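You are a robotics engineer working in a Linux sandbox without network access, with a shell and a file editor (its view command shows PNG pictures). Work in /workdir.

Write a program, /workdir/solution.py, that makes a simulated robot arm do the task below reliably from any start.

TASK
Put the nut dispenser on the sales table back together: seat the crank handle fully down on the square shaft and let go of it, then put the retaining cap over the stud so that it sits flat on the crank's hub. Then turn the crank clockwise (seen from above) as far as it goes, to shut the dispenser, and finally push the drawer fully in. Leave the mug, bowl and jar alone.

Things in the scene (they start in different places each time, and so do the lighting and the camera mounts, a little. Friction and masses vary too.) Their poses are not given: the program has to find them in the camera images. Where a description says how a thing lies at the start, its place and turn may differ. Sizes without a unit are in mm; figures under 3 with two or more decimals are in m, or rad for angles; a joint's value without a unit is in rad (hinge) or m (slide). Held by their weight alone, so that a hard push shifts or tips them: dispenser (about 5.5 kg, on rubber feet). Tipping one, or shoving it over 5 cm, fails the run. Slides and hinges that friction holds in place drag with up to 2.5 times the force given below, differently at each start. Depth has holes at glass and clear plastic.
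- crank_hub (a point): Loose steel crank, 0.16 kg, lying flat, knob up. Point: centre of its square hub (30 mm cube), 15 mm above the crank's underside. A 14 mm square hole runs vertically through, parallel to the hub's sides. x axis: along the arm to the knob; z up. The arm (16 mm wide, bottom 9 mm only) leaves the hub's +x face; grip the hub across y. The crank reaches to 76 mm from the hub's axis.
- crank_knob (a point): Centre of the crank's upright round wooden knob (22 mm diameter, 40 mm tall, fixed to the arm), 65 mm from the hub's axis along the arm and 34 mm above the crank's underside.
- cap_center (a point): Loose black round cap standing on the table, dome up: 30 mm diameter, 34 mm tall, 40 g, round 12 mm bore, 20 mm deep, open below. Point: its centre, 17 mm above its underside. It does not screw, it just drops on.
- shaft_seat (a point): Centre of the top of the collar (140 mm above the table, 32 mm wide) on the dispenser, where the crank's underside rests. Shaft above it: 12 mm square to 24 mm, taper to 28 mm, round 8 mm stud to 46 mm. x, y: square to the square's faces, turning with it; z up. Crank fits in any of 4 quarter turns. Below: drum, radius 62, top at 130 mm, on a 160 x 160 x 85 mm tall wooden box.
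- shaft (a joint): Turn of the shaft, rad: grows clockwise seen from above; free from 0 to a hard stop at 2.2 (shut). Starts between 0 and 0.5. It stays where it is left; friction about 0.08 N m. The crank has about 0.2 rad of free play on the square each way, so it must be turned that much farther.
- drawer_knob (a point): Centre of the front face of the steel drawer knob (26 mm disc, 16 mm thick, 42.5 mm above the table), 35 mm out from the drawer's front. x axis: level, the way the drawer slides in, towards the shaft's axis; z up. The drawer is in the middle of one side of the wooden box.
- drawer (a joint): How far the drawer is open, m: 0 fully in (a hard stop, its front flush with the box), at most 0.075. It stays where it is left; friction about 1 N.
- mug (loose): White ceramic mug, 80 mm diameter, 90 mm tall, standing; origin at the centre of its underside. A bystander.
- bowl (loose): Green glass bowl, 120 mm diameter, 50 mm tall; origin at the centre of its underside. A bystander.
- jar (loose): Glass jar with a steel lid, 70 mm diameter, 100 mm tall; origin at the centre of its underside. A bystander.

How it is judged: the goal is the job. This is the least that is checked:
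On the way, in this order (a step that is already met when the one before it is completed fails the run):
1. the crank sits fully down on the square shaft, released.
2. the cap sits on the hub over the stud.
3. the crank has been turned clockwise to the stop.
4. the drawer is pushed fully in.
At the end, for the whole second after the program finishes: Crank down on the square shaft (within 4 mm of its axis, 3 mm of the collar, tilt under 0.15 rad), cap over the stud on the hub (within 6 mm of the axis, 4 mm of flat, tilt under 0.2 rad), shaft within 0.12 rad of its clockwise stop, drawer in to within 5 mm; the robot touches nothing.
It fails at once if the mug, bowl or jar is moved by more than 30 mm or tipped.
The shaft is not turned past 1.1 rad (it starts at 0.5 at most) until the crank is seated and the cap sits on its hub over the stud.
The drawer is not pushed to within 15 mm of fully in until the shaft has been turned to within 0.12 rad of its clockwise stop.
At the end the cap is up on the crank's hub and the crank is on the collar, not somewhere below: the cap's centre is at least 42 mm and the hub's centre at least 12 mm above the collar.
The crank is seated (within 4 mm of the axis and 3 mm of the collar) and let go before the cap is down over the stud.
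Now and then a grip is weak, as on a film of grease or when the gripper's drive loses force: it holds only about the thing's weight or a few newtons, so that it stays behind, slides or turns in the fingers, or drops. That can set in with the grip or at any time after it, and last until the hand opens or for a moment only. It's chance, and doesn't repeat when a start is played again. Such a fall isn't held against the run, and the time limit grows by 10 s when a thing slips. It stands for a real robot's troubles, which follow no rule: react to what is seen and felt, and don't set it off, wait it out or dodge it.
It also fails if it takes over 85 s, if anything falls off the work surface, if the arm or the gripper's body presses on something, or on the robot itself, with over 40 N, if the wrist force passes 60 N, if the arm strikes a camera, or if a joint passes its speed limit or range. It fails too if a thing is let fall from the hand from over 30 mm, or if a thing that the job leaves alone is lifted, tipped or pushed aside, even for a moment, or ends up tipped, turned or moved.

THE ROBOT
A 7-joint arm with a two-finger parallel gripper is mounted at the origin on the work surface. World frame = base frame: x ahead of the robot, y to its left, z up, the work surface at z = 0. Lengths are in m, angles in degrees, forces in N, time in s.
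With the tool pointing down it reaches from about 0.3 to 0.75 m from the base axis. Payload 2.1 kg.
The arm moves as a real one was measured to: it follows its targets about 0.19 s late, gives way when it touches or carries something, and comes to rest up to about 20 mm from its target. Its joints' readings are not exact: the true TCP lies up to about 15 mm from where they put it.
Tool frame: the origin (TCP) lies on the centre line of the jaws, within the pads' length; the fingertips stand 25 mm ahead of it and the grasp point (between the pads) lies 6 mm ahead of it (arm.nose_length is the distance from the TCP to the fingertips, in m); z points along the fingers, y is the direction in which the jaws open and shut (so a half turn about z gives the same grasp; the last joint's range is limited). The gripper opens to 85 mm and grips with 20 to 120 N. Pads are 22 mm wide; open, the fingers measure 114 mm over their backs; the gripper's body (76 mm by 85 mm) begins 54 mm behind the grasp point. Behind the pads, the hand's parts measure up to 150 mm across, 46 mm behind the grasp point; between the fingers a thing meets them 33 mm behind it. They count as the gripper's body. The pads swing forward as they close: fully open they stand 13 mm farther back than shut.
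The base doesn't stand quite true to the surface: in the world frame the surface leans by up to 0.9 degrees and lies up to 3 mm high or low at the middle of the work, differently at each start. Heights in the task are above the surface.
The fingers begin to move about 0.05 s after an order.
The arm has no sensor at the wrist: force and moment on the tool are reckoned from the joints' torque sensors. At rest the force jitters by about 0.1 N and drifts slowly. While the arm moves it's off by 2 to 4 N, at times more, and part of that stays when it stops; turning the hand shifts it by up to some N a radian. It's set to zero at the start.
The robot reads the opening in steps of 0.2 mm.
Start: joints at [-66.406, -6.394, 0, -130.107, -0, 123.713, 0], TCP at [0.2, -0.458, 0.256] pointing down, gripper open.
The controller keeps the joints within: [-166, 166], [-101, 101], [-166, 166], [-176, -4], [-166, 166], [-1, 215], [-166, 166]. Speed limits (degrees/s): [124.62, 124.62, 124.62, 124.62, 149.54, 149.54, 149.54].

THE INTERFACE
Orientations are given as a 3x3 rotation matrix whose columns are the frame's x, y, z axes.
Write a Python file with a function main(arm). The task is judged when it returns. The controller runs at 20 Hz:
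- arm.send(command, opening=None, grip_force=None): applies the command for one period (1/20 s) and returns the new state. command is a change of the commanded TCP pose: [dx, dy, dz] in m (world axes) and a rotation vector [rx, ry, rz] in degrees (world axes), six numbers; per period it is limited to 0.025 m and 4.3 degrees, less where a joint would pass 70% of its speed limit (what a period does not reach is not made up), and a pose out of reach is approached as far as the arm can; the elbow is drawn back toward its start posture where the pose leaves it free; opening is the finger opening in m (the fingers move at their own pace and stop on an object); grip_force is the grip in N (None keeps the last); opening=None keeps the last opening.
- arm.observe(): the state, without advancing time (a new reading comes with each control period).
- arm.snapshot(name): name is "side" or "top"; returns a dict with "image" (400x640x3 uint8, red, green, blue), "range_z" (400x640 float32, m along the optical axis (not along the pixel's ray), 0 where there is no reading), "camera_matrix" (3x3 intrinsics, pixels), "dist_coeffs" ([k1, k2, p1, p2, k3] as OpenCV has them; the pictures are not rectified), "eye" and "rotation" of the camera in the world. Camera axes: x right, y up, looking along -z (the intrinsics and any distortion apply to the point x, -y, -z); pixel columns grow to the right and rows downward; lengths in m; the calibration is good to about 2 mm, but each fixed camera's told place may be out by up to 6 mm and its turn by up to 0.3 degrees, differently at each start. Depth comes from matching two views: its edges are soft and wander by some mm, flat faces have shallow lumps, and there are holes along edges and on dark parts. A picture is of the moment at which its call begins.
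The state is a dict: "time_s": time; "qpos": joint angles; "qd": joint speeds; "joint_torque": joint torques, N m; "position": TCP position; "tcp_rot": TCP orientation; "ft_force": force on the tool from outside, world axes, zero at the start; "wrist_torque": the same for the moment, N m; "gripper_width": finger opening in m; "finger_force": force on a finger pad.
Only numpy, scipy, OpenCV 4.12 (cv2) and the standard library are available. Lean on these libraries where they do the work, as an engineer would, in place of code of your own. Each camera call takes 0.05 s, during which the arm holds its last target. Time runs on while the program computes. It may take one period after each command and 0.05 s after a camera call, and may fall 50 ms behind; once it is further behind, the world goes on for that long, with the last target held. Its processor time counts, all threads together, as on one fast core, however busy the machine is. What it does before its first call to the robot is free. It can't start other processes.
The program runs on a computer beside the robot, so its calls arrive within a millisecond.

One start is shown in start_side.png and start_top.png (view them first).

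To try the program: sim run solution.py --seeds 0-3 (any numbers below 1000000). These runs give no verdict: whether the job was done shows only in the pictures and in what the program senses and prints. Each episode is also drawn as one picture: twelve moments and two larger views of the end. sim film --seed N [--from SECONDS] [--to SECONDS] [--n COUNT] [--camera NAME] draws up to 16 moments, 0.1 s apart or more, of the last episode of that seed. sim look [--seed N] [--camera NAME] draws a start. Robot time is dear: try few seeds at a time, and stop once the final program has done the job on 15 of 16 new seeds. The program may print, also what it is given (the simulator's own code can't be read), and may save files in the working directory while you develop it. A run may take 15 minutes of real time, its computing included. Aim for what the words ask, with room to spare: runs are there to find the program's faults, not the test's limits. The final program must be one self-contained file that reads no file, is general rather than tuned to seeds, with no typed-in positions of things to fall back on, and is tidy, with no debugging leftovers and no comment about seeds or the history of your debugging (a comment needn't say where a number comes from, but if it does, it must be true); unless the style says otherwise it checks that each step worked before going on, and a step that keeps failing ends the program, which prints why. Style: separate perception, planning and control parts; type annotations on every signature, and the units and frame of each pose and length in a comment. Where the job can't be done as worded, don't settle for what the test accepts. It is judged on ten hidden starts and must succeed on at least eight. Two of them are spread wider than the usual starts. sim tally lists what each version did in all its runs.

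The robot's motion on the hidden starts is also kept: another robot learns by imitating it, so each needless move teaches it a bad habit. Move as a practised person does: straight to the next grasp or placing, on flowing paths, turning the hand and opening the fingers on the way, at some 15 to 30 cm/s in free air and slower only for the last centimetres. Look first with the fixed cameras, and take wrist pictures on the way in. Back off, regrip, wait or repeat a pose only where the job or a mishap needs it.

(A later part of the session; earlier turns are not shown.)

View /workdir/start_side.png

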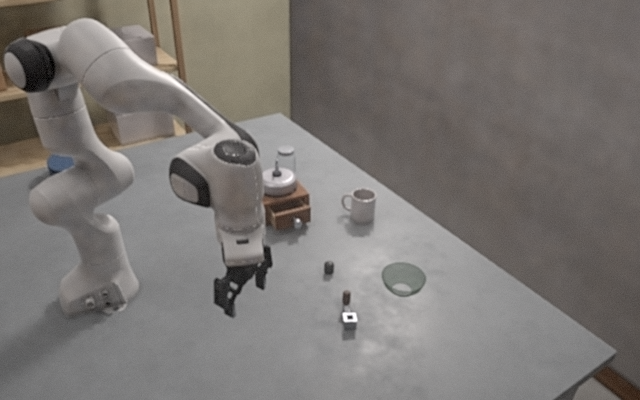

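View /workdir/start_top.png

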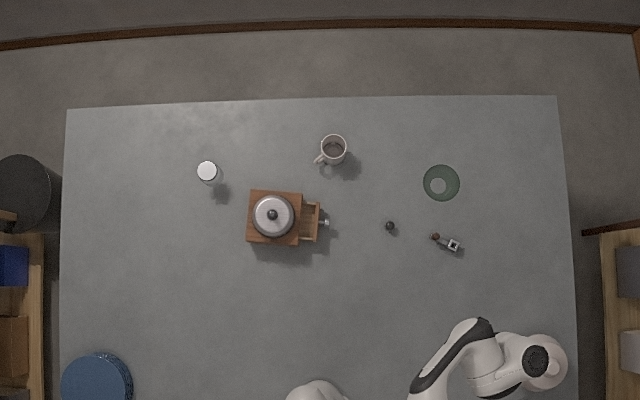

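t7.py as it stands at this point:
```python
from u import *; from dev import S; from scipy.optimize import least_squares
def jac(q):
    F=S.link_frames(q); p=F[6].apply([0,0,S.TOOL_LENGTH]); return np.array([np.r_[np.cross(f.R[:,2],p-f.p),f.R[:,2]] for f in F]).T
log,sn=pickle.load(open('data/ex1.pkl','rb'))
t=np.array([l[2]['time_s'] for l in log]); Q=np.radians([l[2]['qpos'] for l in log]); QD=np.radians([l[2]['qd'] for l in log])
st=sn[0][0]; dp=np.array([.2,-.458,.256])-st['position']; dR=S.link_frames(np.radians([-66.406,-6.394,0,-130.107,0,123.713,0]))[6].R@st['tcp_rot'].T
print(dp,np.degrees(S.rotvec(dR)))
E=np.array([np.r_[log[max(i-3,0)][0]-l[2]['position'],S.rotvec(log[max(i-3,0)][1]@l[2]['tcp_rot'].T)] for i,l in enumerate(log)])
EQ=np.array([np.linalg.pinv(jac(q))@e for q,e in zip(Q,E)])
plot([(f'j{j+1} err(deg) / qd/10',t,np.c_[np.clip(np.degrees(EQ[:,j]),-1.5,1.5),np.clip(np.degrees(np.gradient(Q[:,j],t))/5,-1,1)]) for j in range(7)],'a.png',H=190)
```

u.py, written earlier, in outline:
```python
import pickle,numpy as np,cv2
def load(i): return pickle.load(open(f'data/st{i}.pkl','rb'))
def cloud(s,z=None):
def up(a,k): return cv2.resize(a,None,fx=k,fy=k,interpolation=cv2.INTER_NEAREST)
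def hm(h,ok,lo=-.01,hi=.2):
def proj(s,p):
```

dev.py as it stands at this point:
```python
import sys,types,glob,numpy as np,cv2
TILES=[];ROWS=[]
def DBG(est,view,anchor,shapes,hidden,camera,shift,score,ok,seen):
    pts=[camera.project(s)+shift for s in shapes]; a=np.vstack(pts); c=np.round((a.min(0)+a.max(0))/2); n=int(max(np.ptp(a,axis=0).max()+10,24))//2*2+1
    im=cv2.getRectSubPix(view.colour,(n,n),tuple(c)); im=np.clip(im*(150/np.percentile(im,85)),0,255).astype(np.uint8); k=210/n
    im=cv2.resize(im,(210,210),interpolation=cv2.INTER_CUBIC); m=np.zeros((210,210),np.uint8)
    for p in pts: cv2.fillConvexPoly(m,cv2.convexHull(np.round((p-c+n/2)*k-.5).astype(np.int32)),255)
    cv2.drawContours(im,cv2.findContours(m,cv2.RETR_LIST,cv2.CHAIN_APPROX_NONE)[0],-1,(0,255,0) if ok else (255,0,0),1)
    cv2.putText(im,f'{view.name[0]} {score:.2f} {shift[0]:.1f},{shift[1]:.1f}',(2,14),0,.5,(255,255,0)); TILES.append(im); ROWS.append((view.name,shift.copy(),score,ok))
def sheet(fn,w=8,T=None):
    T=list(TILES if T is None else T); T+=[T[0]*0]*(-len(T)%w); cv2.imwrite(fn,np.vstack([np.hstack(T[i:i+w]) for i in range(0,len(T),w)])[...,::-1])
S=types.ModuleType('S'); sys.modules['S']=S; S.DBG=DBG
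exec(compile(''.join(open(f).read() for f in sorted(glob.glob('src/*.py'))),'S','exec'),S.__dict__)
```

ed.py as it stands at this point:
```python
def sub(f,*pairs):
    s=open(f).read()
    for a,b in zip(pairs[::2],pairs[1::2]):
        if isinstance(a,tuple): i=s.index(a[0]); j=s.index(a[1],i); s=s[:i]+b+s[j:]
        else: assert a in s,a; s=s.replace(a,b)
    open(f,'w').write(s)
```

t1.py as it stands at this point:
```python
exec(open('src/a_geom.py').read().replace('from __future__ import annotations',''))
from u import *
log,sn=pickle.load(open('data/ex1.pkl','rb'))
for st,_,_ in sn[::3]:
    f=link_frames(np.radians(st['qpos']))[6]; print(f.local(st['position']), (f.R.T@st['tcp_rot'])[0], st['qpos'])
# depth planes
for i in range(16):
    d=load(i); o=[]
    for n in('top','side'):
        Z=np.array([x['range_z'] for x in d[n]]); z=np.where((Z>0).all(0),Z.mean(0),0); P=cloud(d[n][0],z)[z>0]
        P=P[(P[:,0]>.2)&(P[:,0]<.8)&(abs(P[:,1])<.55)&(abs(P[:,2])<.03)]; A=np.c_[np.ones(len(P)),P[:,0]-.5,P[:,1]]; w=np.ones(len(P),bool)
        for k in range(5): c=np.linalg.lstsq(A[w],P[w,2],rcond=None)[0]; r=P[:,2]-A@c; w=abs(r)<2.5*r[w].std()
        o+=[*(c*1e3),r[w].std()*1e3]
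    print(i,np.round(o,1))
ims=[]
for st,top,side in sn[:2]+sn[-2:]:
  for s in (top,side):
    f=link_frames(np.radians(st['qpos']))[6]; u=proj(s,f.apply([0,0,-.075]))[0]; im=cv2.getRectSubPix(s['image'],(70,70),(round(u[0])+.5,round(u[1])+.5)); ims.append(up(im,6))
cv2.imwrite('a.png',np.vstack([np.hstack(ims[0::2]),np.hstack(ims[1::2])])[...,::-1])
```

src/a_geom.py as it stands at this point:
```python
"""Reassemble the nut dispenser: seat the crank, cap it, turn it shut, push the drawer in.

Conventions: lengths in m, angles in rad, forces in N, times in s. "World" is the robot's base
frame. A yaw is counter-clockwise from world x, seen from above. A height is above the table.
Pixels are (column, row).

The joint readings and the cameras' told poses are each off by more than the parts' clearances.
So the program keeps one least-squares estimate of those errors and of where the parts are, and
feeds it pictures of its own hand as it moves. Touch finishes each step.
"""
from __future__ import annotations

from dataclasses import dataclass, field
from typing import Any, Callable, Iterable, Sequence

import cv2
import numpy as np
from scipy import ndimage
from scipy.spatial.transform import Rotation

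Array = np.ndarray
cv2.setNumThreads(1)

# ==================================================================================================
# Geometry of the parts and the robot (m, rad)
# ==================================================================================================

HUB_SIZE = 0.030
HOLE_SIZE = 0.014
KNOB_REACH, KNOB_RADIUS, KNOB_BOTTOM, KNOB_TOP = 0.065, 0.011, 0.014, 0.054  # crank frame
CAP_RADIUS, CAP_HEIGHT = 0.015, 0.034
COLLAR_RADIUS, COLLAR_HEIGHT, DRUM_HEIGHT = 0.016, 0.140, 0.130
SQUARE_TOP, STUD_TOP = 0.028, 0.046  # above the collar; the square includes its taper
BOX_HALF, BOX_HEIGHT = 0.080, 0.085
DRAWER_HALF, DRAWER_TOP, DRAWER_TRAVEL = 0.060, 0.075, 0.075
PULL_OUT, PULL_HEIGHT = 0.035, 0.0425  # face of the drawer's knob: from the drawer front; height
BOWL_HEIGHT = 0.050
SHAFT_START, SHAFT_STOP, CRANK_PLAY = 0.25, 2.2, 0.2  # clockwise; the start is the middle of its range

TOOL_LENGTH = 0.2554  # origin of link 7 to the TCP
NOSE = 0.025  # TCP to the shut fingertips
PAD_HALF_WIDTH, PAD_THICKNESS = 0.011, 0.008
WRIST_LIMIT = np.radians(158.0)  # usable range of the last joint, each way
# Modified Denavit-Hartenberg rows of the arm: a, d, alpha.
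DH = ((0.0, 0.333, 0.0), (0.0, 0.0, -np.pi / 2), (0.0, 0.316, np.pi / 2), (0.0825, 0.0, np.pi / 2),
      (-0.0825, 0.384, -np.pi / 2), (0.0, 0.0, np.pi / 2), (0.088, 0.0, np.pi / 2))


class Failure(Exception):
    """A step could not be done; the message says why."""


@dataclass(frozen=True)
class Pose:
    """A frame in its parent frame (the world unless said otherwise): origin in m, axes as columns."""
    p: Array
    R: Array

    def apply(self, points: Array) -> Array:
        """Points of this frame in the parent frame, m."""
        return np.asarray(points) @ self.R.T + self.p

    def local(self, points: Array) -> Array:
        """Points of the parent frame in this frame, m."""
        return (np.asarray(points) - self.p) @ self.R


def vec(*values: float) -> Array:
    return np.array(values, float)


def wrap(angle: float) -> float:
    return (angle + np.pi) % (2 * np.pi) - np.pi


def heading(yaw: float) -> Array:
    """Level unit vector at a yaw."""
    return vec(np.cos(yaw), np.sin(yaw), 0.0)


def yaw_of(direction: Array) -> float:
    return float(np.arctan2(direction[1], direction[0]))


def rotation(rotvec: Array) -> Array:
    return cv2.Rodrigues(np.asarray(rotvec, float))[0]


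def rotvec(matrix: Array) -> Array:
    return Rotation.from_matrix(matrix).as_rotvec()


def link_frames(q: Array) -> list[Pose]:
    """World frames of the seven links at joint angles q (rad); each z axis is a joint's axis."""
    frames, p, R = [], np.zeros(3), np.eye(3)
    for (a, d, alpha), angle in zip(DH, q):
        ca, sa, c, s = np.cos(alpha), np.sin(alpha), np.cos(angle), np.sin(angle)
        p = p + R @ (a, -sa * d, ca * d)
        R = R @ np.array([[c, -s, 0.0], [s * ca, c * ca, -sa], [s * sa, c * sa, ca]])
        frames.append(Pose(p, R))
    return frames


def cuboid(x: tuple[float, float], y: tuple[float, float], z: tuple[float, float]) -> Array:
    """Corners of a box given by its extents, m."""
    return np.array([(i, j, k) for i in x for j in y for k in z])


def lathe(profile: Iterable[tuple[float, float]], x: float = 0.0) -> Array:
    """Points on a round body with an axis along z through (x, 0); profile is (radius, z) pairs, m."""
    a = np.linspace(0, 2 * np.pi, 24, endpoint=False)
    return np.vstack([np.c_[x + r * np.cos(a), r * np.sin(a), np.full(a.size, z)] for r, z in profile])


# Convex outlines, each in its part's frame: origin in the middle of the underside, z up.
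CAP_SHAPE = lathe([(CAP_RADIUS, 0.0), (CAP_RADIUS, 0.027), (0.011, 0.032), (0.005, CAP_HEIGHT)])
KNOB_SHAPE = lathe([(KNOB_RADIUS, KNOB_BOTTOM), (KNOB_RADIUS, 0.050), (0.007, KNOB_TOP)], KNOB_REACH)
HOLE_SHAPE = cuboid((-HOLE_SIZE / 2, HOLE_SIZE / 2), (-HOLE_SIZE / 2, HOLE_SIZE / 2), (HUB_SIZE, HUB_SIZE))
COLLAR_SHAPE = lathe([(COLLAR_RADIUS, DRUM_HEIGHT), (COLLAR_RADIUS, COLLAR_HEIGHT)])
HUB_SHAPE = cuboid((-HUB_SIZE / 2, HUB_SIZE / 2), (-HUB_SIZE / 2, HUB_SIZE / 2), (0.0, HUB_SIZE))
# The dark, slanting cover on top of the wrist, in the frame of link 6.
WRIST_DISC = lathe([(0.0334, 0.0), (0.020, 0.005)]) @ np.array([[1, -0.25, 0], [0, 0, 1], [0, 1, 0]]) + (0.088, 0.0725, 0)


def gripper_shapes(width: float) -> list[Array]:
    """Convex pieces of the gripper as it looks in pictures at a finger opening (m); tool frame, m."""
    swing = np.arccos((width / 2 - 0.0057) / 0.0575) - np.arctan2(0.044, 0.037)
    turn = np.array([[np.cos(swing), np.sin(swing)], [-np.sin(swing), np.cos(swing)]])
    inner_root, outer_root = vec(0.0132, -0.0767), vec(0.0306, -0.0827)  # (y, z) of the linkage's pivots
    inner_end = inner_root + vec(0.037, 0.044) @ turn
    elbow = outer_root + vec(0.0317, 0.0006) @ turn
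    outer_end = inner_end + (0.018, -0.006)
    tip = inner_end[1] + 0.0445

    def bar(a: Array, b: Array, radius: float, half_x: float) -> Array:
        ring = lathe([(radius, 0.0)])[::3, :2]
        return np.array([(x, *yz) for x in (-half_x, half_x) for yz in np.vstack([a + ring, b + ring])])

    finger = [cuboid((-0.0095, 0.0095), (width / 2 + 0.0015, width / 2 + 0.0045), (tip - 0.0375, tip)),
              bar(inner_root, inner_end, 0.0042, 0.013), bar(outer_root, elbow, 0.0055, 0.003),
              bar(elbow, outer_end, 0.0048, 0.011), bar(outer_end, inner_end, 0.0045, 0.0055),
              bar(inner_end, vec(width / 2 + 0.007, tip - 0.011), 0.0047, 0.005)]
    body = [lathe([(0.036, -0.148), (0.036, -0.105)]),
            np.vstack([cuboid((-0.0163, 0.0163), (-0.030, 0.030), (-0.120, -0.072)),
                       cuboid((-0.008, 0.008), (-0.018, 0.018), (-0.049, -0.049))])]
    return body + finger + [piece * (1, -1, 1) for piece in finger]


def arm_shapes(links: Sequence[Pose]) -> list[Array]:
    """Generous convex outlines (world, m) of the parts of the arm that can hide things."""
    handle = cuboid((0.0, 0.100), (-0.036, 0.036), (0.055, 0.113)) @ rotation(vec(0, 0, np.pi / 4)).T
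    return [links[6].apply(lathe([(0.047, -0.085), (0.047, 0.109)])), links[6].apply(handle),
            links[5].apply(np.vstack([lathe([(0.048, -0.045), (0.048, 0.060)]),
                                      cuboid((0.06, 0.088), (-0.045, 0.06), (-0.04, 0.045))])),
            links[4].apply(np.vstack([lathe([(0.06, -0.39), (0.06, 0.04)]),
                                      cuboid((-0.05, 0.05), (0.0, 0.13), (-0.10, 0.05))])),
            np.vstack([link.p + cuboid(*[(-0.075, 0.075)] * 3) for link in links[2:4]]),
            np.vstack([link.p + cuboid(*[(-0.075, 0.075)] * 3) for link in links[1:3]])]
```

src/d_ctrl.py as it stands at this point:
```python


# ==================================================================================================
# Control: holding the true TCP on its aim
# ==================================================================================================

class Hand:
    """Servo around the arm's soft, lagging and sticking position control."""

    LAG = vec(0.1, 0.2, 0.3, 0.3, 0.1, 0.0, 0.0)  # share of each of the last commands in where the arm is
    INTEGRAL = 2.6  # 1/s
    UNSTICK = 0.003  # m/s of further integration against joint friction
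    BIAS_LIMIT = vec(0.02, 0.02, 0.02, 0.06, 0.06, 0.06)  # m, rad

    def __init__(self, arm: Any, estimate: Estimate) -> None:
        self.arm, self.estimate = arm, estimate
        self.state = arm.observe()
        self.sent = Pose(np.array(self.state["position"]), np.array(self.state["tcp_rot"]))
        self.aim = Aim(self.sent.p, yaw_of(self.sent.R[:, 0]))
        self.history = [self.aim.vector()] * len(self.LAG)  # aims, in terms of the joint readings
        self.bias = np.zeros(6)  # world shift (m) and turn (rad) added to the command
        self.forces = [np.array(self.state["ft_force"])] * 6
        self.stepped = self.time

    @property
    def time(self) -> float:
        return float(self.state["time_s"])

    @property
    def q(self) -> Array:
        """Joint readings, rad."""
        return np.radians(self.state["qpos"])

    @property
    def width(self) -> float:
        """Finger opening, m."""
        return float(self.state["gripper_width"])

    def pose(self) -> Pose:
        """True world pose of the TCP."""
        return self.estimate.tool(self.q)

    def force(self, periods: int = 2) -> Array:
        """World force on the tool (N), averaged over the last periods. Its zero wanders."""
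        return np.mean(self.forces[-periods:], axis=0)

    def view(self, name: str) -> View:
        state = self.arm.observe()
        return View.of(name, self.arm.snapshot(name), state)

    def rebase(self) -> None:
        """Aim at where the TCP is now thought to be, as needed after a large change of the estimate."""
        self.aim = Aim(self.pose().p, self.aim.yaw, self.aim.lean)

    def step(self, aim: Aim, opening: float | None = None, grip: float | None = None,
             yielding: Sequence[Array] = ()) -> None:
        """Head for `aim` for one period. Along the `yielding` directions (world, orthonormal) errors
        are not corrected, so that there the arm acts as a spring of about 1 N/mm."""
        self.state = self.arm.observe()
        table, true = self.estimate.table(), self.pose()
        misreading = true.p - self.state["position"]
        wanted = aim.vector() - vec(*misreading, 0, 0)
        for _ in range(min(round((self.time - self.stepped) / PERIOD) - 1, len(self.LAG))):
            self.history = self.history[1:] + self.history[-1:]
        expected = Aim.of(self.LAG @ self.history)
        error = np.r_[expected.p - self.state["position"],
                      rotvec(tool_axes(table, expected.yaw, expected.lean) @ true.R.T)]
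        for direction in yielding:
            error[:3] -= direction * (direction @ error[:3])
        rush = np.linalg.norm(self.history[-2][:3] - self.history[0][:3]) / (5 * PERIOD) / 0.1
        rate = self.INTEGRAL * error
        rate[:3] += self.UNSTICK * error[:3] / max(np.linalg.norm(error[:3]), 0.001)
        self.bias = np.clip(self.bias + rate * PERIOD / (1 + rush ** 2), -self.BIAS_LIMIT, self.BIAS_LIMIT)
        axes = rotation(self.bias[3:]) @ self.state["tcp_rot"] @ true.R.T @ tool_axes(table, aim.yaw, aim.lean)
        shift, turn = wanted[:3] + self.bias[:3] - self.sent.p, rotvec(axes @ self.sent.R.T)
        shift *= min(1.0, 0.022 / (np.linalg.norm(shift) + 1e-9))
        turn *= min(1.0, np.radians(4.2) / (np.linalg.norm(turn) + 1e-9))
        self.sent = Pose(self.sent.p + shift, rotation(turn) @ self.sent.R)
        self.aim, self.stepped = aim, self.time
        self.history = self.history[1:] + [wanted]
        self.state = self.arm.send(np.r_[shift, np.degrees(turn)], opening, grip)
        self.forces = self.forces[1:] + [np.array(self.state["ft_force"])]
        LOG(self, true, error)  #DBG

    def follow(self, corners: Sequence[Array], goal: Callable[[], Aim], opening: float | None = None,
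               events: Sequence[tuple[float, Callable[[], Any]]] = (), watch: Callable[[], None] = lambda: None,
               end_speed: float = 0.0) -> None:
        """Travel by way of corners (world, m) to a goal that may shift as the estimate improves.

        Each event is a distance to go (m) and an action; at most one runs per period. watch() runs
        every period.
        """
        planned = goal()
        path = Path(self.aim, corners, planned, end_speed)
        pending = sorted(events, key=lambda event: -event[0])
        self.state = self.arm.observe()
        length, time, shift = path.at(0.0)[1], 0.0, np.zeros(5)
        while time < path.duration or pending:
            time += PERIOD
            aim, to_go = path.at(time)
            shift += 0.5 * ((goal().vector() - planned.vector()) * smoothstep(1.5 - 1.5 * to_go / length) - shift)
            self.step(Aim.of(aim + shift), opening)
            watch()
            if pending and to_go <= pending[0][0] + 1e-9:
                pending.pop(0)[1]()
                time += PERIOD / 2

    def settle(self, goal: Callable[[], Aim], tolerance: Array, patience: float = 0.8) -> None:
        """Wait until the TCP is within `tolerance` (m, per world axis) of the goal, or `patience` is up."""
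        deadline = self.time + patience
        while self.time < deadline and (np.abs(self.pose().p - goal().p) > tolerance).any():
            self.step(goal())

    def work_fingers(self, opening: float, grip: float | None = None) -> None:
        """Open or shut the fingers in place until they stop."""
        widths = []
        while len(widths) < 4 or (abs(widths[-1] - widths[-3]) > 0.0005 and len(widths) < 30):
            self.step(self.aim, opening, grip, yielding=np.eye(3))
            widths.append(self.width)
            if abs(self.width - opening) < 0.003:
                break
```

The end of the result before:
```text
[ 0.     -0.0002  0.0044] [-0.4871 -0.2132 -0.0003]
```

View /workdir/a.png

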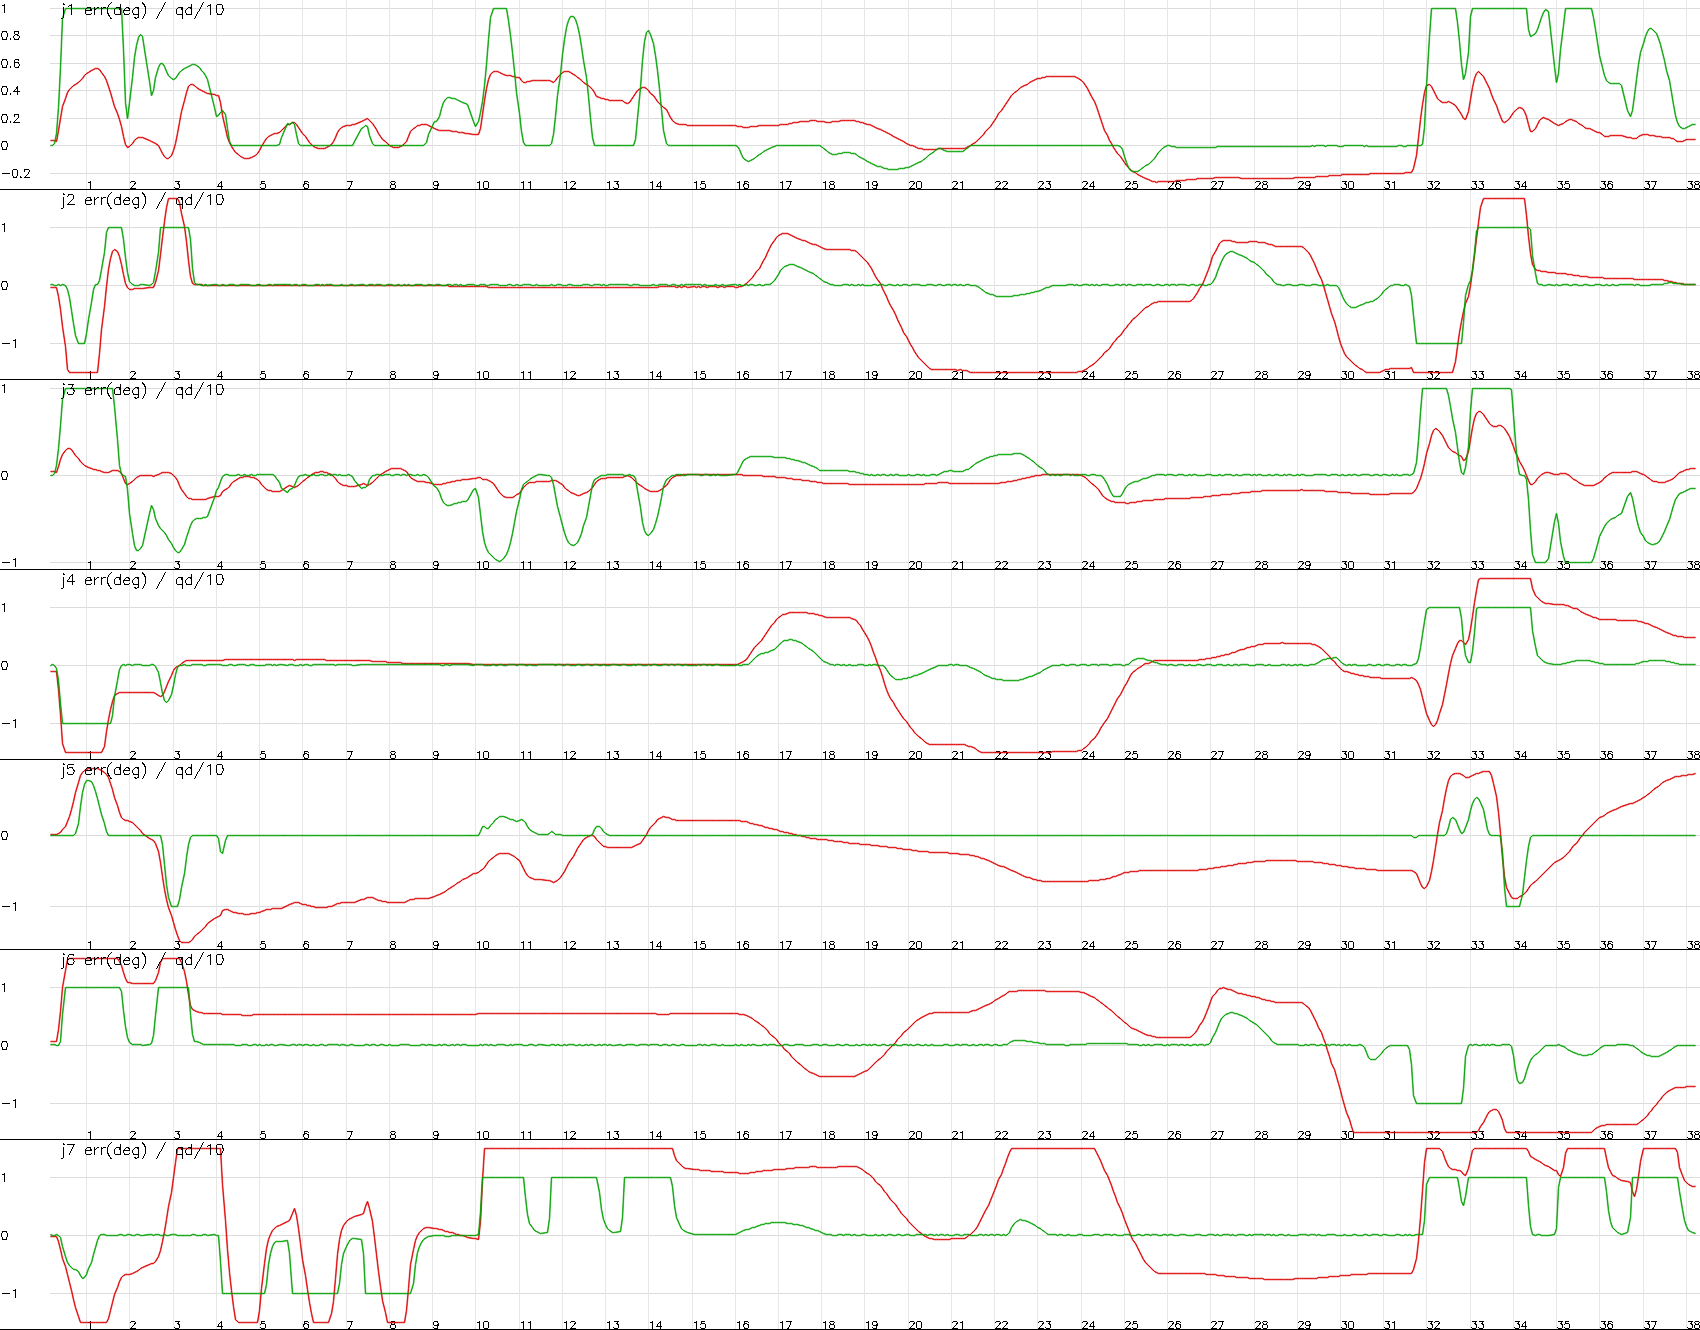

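```bash
cd /workdir; cat >> t7.py <<'E'
Js=np.array([jac(q) for q in Q]); V=np.gradient(Q,t,axis=0); A=np.gradient(V,t,axis=0)
def Ed(d): 
    E=np.array([np.r_[log[max(i-d,0)][0]-l[2]['position'],S.rotvec(log[max(i-d,0)][1]@l[2]['tcp_rot'].T)] for i,l in enumerate(log)]); return np.array([np.linalg.pinv(J)@e for J,e in zip(Js,E)])
Kq=np.diag([40,30,50,25,35,25,10.]); Dq=np.diag([4,6,5,5,3,2,1.]); Dx=np.diag([37,37,37,2,2,2.])
def shift(J,L): return J
for d in (0,1,2,3):
 EQ=Ed(d)
 for kx in (200,400,750):
  for L in (0,.148):
    JJ=Js.copy(); JJ[:,:3]+=np.cross(JJ[:,3:],np.array([0,0,L])[None,:,None],axis=1)
    Kx=np.diag([kx]*3+[15]*3); tau=np.array([(Kq+J.T@Kx@J)@e for J,e in zip(JJ,EQ)]); dam=np.array([(Dq+J.T@Dx@J)@v for J,v in zip(JJ,V)]); o=[]
    for j in (1,3,5):
        k=abs(V[:,j])>.008; X=np.c_[np.sign(V[k,j]),np.ones(k.sum()),dam[k,j],A[k][:,[1,3,5]]]; w=np.linalg.lstsq(X,tau[k,j],rcond=None)[0]; o+=[*np.round(w[:3],2),round((X@w-tau[k,j]).std()/w[0],2),'|']
    print(d,kx,L,*o)
E
python3 t7.py
```

```text
[ 0.     -0.0002  0.0044] [-0.4871 -0.2132 -0.0003]
0 200 0 0.81 -0.42 0.95 0.34 | 0.63 -0.24 0.9 0.67 | 1.13 -0.21 1.34 0.41 |
0 200 0.148 0.91 -0.45 0.97 0.35 | 0.64 -0.22 0.9 0.53 | 0.85 -0.12 3.02 0.41 |
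0 400 0 0.65 -0.59 1.56 0.45 | 0.94 -0.34 1.49 0.53 | 0.8 -0.26 2.34 0.38 |
0 400 0.148 0.93 -0.65 1.55 0.24 | 0.91 -0.3 1.49 0.37 | 0.65 -0.16 2.2 0.27 |
0 750 0 0.38 -0.88 2.63 2.96 | 1.48 -0.5 2.51 0.54 | 0.21 -0.36 4.09 3.86 |
0 750 0.148 0.96 -1.0 2.56 0.86 | 1.38 -0.45 2.51 0.49 | 0.3 -0.24 0.76 1.41 |
1 200 0 0.79 -0.4 0.71 0.33 | 0.61 -0.2 0.67 0.6 | 1.02 -0.21 0.98 0.34 |
1 200 0.148 0.89 -0.43 0.73 0.35 | 0.62 -0.18 0.67 0.47 | 0.81 -0.13 2.11 0.35 |
1 400 0 0.7 -0.55 1.18 0.22 | 0.9 -0.26 1.11 0.46 | 0.77 -0.25 1.84 0.36 |
1 400 0.148 0.95 -0.61 1.17 0.14 | 0.88 -0.24 1.11 0.27 | 0.64 -0.17 1.53 0.25 |
1 750 0 0.54 -0.82 1.99 1.46 | 1.43 -0.38 1.86 0.44 | 0.34 -0.33 3.34 2.04 |
1 750 0.148 1.06 -0.93 1.95 0.51 | 1.35 -0.35 1.87 0.32 | 0.35 -0.22 0.53 1.0 |
2 200 0 0.78 -0.38 0.47 0.35 | 0.59 -0.16 0.43 0.57 | 0.91 -0.21 0.64 0.27 |
2 200 0.148 0.87 -0.41 0.49 0.36 | 0.6 -0.15 0.43 0.44 | 0.76 -0.15 1.19 0.27 |
2 400 0 0.76 -0.52 0.78 0.14 | 0.88 -0.21 0.71 0.45 | 0.75 -0.25 1.33 0.35 |
2 400 0.148 0.98 -0.58 0.79 0.18 | 0.87 -0.19 0.71 0.24 | 0.63 -0.17 0.87 0.23 |
2 750 0 0.72 -0.77 1.33 0.67 | 1.39 -0.29 1.19 0.41 | 0.46 -0.32 2.55 1.24 |
2 750 0.148 1.18 -0.87 1.31 0.28 | 1.34 -0.26 1.2 0.2 | 0.39 -0.2 0.3 0.71 |
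3 200 0 0.77 -0.37 0.22 0.39 | 0.58 -0.14 0.18 0.56 | 0.79 -0.21 0.31 0.23 |
3 200 0.148 0.86 -0.39 0.24 0.39 | 0.59 -0.13 0.18 0.43 | 0.71 -0.17 0.28 0.21 |
3 400 0 0.82 -0.5 0.38 0.26 | 0.87 -0.17 0.29 0.48 | 0.71 -0.25 0.82 0.35 |
3 400 0.148 1.02 -0.55 0.4 0.28 | 0.86 -0.15 0.31 0.28 | 0.61 -0.17 0.2 0.22 |
3 750 0 0.91 -0.73 0.66 0.33 | 1.37 -0.22 0.49 0.45 | 0.59 -0.31 1.73 0.8 |
3 750 0.148 1.31 -0.83 0.67 0.26 | 1.34 -0.19 0.52 0.19 | 0.44 -0.19 0.06 0.49 |
```

```bash
cd /workdir; cat > plant.py <<'E'
from u import *; from dev import S
Kq=np.diag([40,30,50,25,35,25,10.]); Dq=np.diag([4,6,5,5,3,2,1.]); Dx=np.diag([37,37,37,2,2,2.]); Kx=np.diag([400.]*3+[15]*3)
Q0=np.radians([-66.406,-6.394,0,-130.107,0,123.713,0])
def jac(F,p,n=7): return np.array([np.r_[np.cross(f.R[:,2],p-f.p),f.R[:,2]]*(i<n) for i,f in enumerate(F)]).T
def tcp(F): return F[6].apply([0,0,S.TOOL_LENGTH])
class Plant:
    def __init__(s,f=(.9,.96,.8,.87,.7,.63,.4),delay=.05,arm=.15,q=Q0,null=.05):
        s.q=q.copy(); s.v=np.zeros(7); s.qd=q.copy(); s.t=0; s.f=np.array(f); s.hist=[q.copy()]*40; s.delay=int(delay/.005); s.arm=arm; s.null=null; F=S.link_frames(q); s.p,s.R=tcp(F),F[6].R
    def observe(s):
        F=S.link_frames(s.q); return dict(time_s=s.t,qpos=np.degrees(s.q),position=tcp(F),tcp_rot=F[6].R,ft_force=np.zeros(3),gripper_width=.03,finger_force=0)
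    def snapshot(s,n): s.send(np.zeros(6))
    def send(s,c,o=None,g=None):
        s.p=s.p+c[:3]; s.R=S.rotation(np.radians(c[3:]))@s.R; old=s.qd.copy()
        for k in range(3):
            F=S.link_frames(s.qd); J=jac(F,tcp(F)); Ji=np.linalg.pinv(J); s.qd=s.qd+Ji@np.r_[s.p-tcp(F),S.rotvec(s.R@F[6].R.T)]+(k==0)*s.null*(np.eye(7)-Ji@J)@(Q0-s.qd)
        F=S.link_frames(s.q); J=jac(F,F[6].apply([0,0,.107])); K=Kq+J.T@Kx@J; B=Dq+J.T@Dx@J; M=np.eye(7)*s.arm
        for i,m,c0 in ((1,.65,(0,-.07,0)),(2,3.2,(.03,.04,-.07)),(3,3.6,(-.05,.1,.03)),(4,1.2,(0,.04,-.04)),(5,1.7,(.06,0,0)),(6,1.7,(0,0,.13))):
            Ji=jac(F,F[i].apply(c0),i+1); M+=m*Ji[:3].T@Ji[:3]+.015*Ji[3:].T@Ji[3:]
        g=J[2]*-1.1; dt=.005; A=M+dt*B
        for k in range(10):
            s.hist=s.hist[1:]+[old+(s.qd-old)*(k+1)/10]; b=M@s.v+dt*(K@(s.hist[-1-s.delay]-s.q)+g); v=s.v.copy()
            for it in range(4):
                for j in range(7):
                    r=b[j]-A[j]@v+A[j,j]*v[j]; v[j]=np.sign(r)*max(abs(r)-dt*s.f[j],0)/A[j,j]
            s.v=v; s.q=s.q+dt*v
        s.t+=.05; return s.observe()
if __name__=='__main__':
    log,sn=pickle.load(open('data/ex1.pkl','rb')); t=np.array([l[2]['time_s'] for l in log]); pr=np.array([l[2]['position'] for l in log]); c=np.array([l[0] for l in log])
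    for kw in (dict(),dict(delay=.025),dict(delay=.075),dict(arm=.4),dict(f=(.6,.96,.6,.87,.7,.63,.4)),dict(null=.15)):
        P=Plant(**kw); p0,R0=sn[0][0]['position'],sn[0][0]['tcp_rot']; P.p,P.R=p0,R0; out=[]
        for p,R,st in log:
            while P.t<st['time_s']-.075: P.snapshot(0)
            out.append(P.send(np.r_[p-p0,np.degrees(S.rotvec(R@R0.T))])['position']); p0,R0=p,R
        out=np.array(out); print(kw,(out-pr).std(0)*1e3,(out-pr).mean(0)*1e3)
        if not kw: cd=np.vstack([c[[0]*4],c[:-4]]); plot([('xyz'[a],t,np.c_[pr[:,a]-cd[:,a],out[:,a]-cd[:,a]]*1e3) for a in range(3)],'a.png',H=250)
E
python3 plant.py
```

View /workdir/a.png

```text
{} [1.2802 1.7556 1.4847] [-1.9309  0.9801  0.4825]
{'delay': 0.025} [1.5186 2.7359 2.2533] [-1.6873  1.3432  0.4686]
{'delay': 0.075} [1.4961 1.2571 1.1319] [-2.1744  0.6169  0.4966]
{'arm': 0.4} [1.9355 2.2474 1.5899] [-1.0813  1.0147 -0.0575]
{'f': (0.6, 0.96, 0.6, 0.87, 0.7, 0.63, 0.4)} [1.2751 1.9329 1.4932] [-1.9155  1.0485  0.4447]
{'null': 0.15} [1.2859 1.761  1.4256] [-1.9856  1.0565  0.5038]
```

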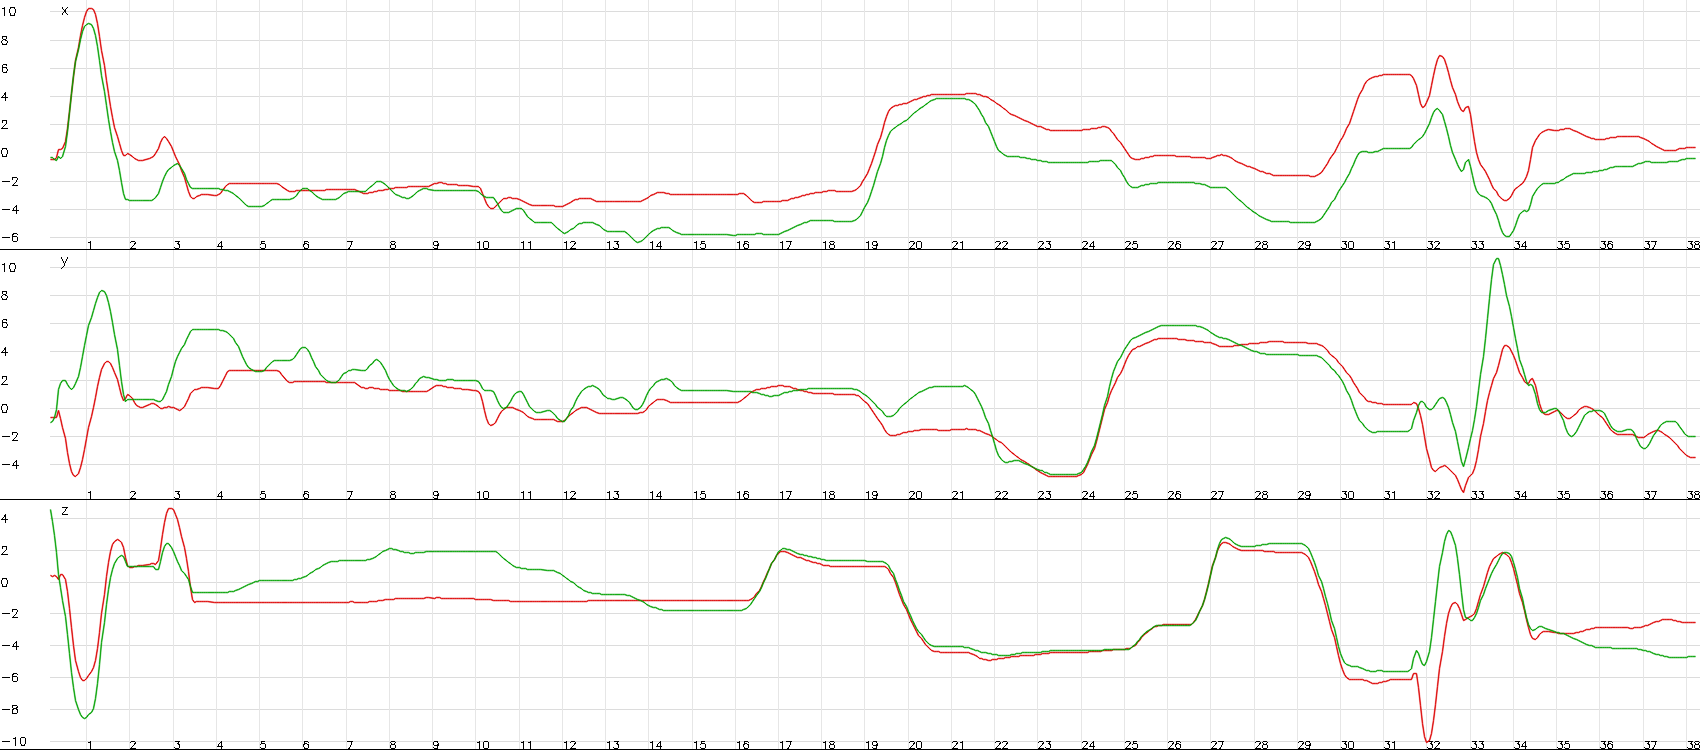

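```bash
cd /workdir; python3 - <<'E'
from ed import sub
sub('src/a_geom.py',"def cuboid(",'''def jacobian(links: Sequence[Pose], reach: float) -> Array:
    """World velocity (m/s) and spin (rad/s), per joint speed, of the point `reach` (m) along the last joint's axis."""
    axes, origins = np.array([link.R[:, 2] for link in links]), np.array([link.p for link in links])
    return np.c_[np.cross(axes, origins[6] + reach * axes[6] - origins), axes].T


def cuboid(''',"TOOL_LENGTH = 0.2554  # origin of link 7 to the TCP","FLANGE_LENGTH, TOOL_LENGTH = 0.107, 0.2554  # from the origin of link 7 to the flange and to the TCP")
sub('src/d_ctrl.py',('    """Servo around','    BIAS_LIMIT'),'''    """Servo around the arm's soft, lagging and sticking position control.

    The arm is modelled as springs and dampers at the joints and at the flange, with dry friction in
    the joints. What that model predicts is fed forward, and an integrator takes up the rest.
    """

    JOINT_SPRING, FLANGE_SPRING = np.diag([40, 30, 50, 25, 35, 25, 10]), np.diag([400] * 3 + [15] * 3)  # SI
    JOINT_DAMPER, FLANGE_DAMPER = np.diag([4, 6, 5, 5, 3, 2, 1]), np.diag([37] * 3 + [2] * 3)  # SI
    FRICTION = vec(0.6, 0.8, 0.6, 0.7, 0.5, 0.5, 0.3)  # N m, a little under what the joints have
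    EVEN_LAG = 0.11  # s; the dampers' lag is made this long in every direction
    LAG = vec(0.0, 0.1, 0.2, 0.3, 0.3, 0.1, 0.0)  # share of each of the last aims in where the arm is
    INTEGRAL = 2.0  # 1/s
    RETURN_RATE = 5.0  # 1/s; an error counts as this much wanted speed in offsetting friction
    CREEP = 0.012  # rad/s of joint speed at which most of the friction is offset
''',
"        self.forces = [","        self.feed = np.zeros(6)  # the same, from the model\n        self.forces = [",
("        rate = self.INTEGRAL","        shift *= min"),'''        self.bias = np.clip(self.bias + self.INTEGRAL * error * PERIOD / (1 + rush ** 2),
                            -self.BIAS_LIMIT, self.BIAS_LIMIT)
        axes = tool_axes(table, aim.yaw, aim.lean)
        motion = np.r_[aim.p - self.aim.p, rotvec(axes @ tool_axes(table, self.aim.yaw, self.aim.lean).T)]
        self.feed += 0.6 * (self._model_offset(motion / max(self.time - self.stepped, PERIOD), error) - self.feed)
        trim = self.bias + self.feed
        axes = rotation(trim[3:]) @ self.state["tcp_rot"] @ true.R.T @ axes
        shift, turn = wanted[:3] + trim[:3] - self.sent.p, rotvec(axes @ self.sent.R.T)
''',
"    def follow(",'''    def _model_offset(self, velocity: Array, error: Array) -> Array:
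        """World shift (m) and turn (rad) by which the command must lead to move the TCP at `velocity`."""
        links = link_frames(self.q)
        tcp, flange = jacobian(links, TOOL_LENGTH), jacobian(links, FLANGE_LENGTH)
        speeds, returning = (np.linalg.pinv(tcp) @ np.c_[velocity, self.RETURN_RATE * error]).T
        torque = (self.FRICTION * np.tanh((speeds + returning) / self.CREEP)
                  + (self.JOINT_DAMPER + flange.T @ self.FLANGE_DAMPER @ flange) @ speeds)
        stiffness = self.JOINT_SPRING + flange.T @ self.FLANGE_SPRING @ flange
        return tcp @ np.linalg.solve(stiffness, torque) - self.EVEN_LAG * velocity

    def follow(''')
E
cat > t8.py <<'E'
from plant import *; from S import vec,UP,Aim; import itertools,multiprocessing as mp
def trial(a):
    kw,(pk,sh,yaw),pkw=a
    for k,v in kw.items(): setattr(S.Hand,k,v)
    L=[]; S.LOG=lambda h,tr,e:L.append((h.time,e.copy(),h.feed.copy(),tr.p))
    e=S.Estimate(); h=S.Hand(Plant(**pkw),e); g=Aim(vec(*pk,.032),yaw); h.follow([g.p+.11*UP],lambda:g,events=[(d,lambda:h.arm.snapshot(0)) for d in(.13,.085,.055)])
    for i in range(4): h.step(g)
    e1=np.linalg.norm(h.pose().p-g.p)
    for i in range(5): h.step(g,yielding=np.eye(3))
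    g=Aim(vec(*sh,.232),-.25); b=vec(*sh,.253)+.11*S.heading(S.yaw_of(h.aim.p-g.p))
    h.follow([h.aim.p+.11*UP,b,vec(*sh,.257)],lambda:g,end_speed=.03,events=[(d,lambda:h.arm.snapshot(0)) for d in(.17,.05,.025,.008)]); E=[]
    for i in range(30):
        h.step(Aim(g.p-UP*.0015*(i+1),g.yaw),yielding=[UP]); E.append(np.linalg.norm((h.pose().p-g.p)[:2]))
    return [e1,E[3],E[8],max(E[12:18]),max(E[18:])],L
SC=[((.45,-.39),(.58,.07),.2),((.38,-.26),(.54,.21),-.5),((.6,-.27),(.66,.1),-1.5),((.55,-.2),(.46,.16),-.5)]
PK=[dict(delay=.07),dict(delay=.09,arm=.25,f=(.7,.9,.6,.8,.6,.6,.35))]
if __name__=='__main__':
  base={k:getattr(S.Hand,k) for k in('FRICTION','EVEN_LAG','INTEGRAL','RETURN_RATE','CREEP')}
  with mp.Pool(4) as p:
    for kw in ({},dict(FRICTION=np.zeros(7)),dict(INTEGRAL=1.),dict(INTEGRAL=3.),dict(RETURN_RATE=2.),dict(RETURN_RATE=0.),dict(RETURN_RATE=10.),dict(CREEP=.025),dict(CREEP=.006),dict(EVEN_LAG=.08),dict(EVEN_LAG=.14),dict(FRICTION=base['FRICTION']*1.2)):
        r=p.map(trial,[({**base,**kw},s,k) for s in SC for k in PK]); m=np.array([x[0] for x in r])*1e3; print(kw,m.mean(0).round(1),m.max(0).round(1))
        if not kw: plot([pp for x in r[:4] for pp in (('err',[l[0] for l in x[1]],[np.clip(l[1][:3]*1e3,-8,8) for l in x[1]]),('feed',[l[0] for l in x[1]],[l[2][:3]*1e3 for l in x[1]]))],'a.png',H=160)
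E
OMP_NUM_THREADS=1 python3 t8.py
```

View /workdir/a.png

```text
{} [3.6 1.9 0.6 1.3 0.8] [5.6 2.4 1.1 2.  1.2]
{'FRICTION': array([0., 0., 0., 0., 0., 0., 0.])} [4.2 2.8 1.5 2.7 1.8] [6.7 3.6 2.5 3.3 2.9]
{'INTEGRAL': 1.0} [3.5 1.6 0.7 1.3 0.9] [4.8 2.2 1.1 1.8 1.2]
{'INTEGRAL': 3.0} [3.6 1.8 0.7 1.4 1.1] [5.8 2.4 1.4 2.4 1.6]
{'RETURN_RATE': 2.0} [4.4 2.2 1.  0.8 0.4] [6.1 2.7 1.3 1.4 0.5]
{'RETURN_RATE': 0.0} [4.7 2.8 1.3 0.7 0.6] [6.5 3.7 1.6 1.  0.9]
{'RETURN_RATE': 10.0} [2.6 1.8 0.8 1.8 1.5] [4.7 2.8 1.4 3.  2.8]
{'CREEP': 0.025} [3.6 2.  0.7 1.  0.8] [5.6 2.9 1.2 1.6 1.1]
{'CREEP': 0.006} [3.6 1.8 0.5 1.5 0.9] [5.5 2.3 1.2 2.5 1.6]
{'EVEN_LAG': 0.08} [2.3 1.6 0.7 1.1 0.9] [3.4 2.8 0.9 2.  1.4]
{'EVEN_LAG': 0.14} [5.5 4.  1.5 1.3 1. ] [7.8 5.2 1.9 2.  1.4]
{'FRICTION': array([0.72, 0.96, 0.72, 0.84, 0.6 , 0.6 , 0.36])} [3.6 1.9 0.7 1.4 1. ] [5.4 2.5 1.2 2.5 1.5]
```

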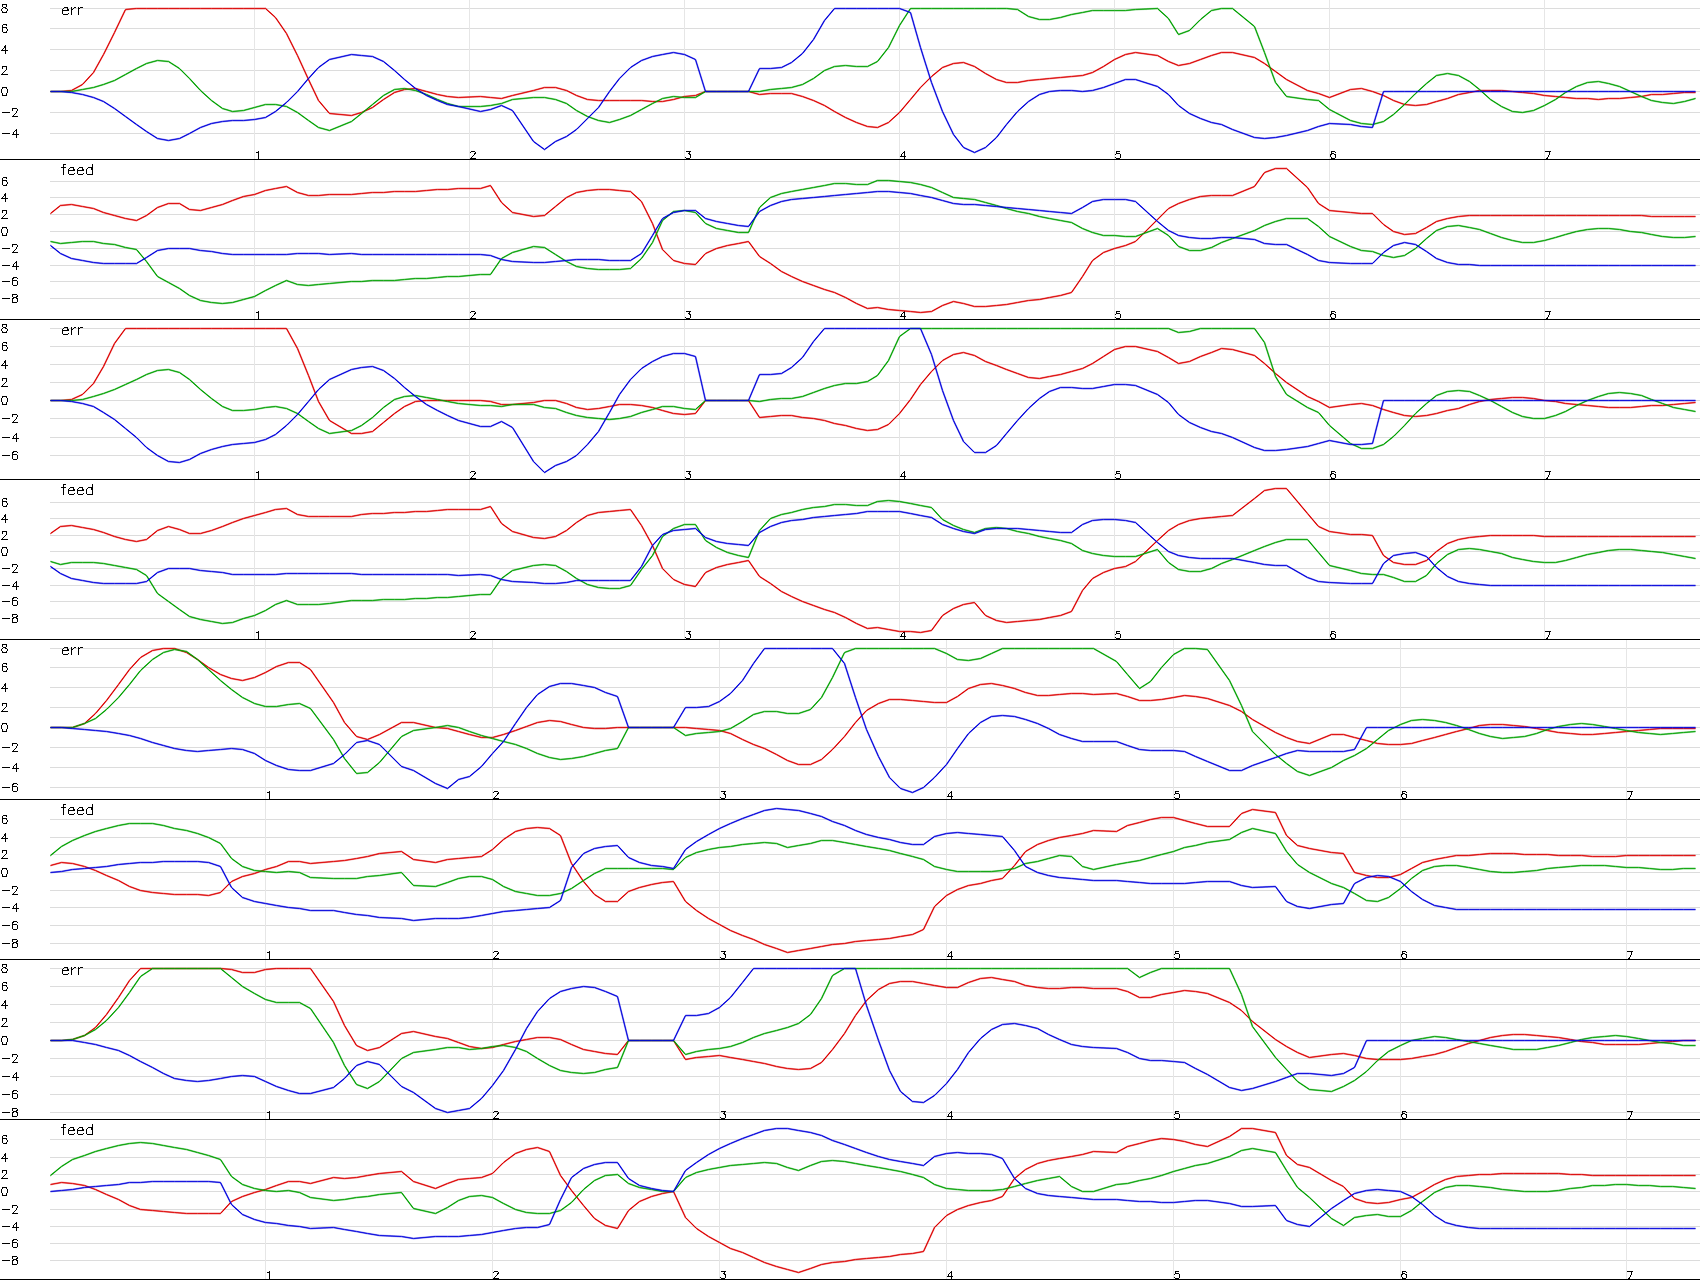

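```bash
cd /workdir; python3 - <<'E'
from ed import sub
sub('src/d_ctrl.py',"EVEN_LAG = 0.11","EVEN_LAG = 0.09","vec(0.0, 0.1, 0.2, 0.3, 0.3, 0.1, 0.0)","vec(0.0, 0.15, 0.3, 0.35, 0.2, 0.0, 0.0)","RETURN_RATE = 5.0","RETURN_RATE = 2.5","CREEP = 0.012","CREEP = 0.015")
sub('t8.py',("for kw in (","\n        r=p"),"for kw in ({},dict(INTEGRAL=1.2),dict(INTEGRAL=2.8),dict(RETURN_RATE=1.5),dict(RETURN_RATE=4.),dict(CREEP=.025),dict(EVEN_LAG=.075),dict(EVEN_LAG=.105),dict(FRICTION=base['FRICTION']*1.2)):")
E
OMP_NUM_THREADS=1 python3 t8.py
```

```text
{} [1.8 1.7 0.9 0.7 0.6] [2.6 2.8 1.3 1.1 0.8]
{'INTEGRAL': 1.2} [2.3 1.5 0.8 0.8 0.8] [3.  2.5 1.4 1.  0.9]
{'INTEGRAL': 2.8} [1.6 1.9 0.9 0.9 0.6] [2.8 2.9 1.1 1.2 0.9]
{'RETURN_RATE': 1.5} [1.7 1.7 1.1 0.7 0.6] [2.8 2.8 1.5 1.2 0.8]
{'RETURN_RATE': 4.0} [1.9 1.8 0.7 0.9 0.7] [3.4 2.8 1.  1.1 0.9]
{'CREEP': 0.025} [1.9 1.6 1.1 0.7 0.6] [2.8 2.8 1.5 1.1 0.8]
{'EVEN_LAG': 0.075} [1.6 2.6 1.4 0.9 0.7] [2.6 3.8 2.  1.5 0.9]
{'EVEN_LAG': 0.105} [2.3 1.3 0.7 0.7 0.5] [3.7 1.9 1.  1.  0.7]
{'FRICTION': array([0.72, 0.96, 0.72, 0.84, 0.6 , 0.6 , 0.36])} [1.8 1.9 0.9 0.9 0.8] [2.8 2.9 1.4 1.2 1.2]
```

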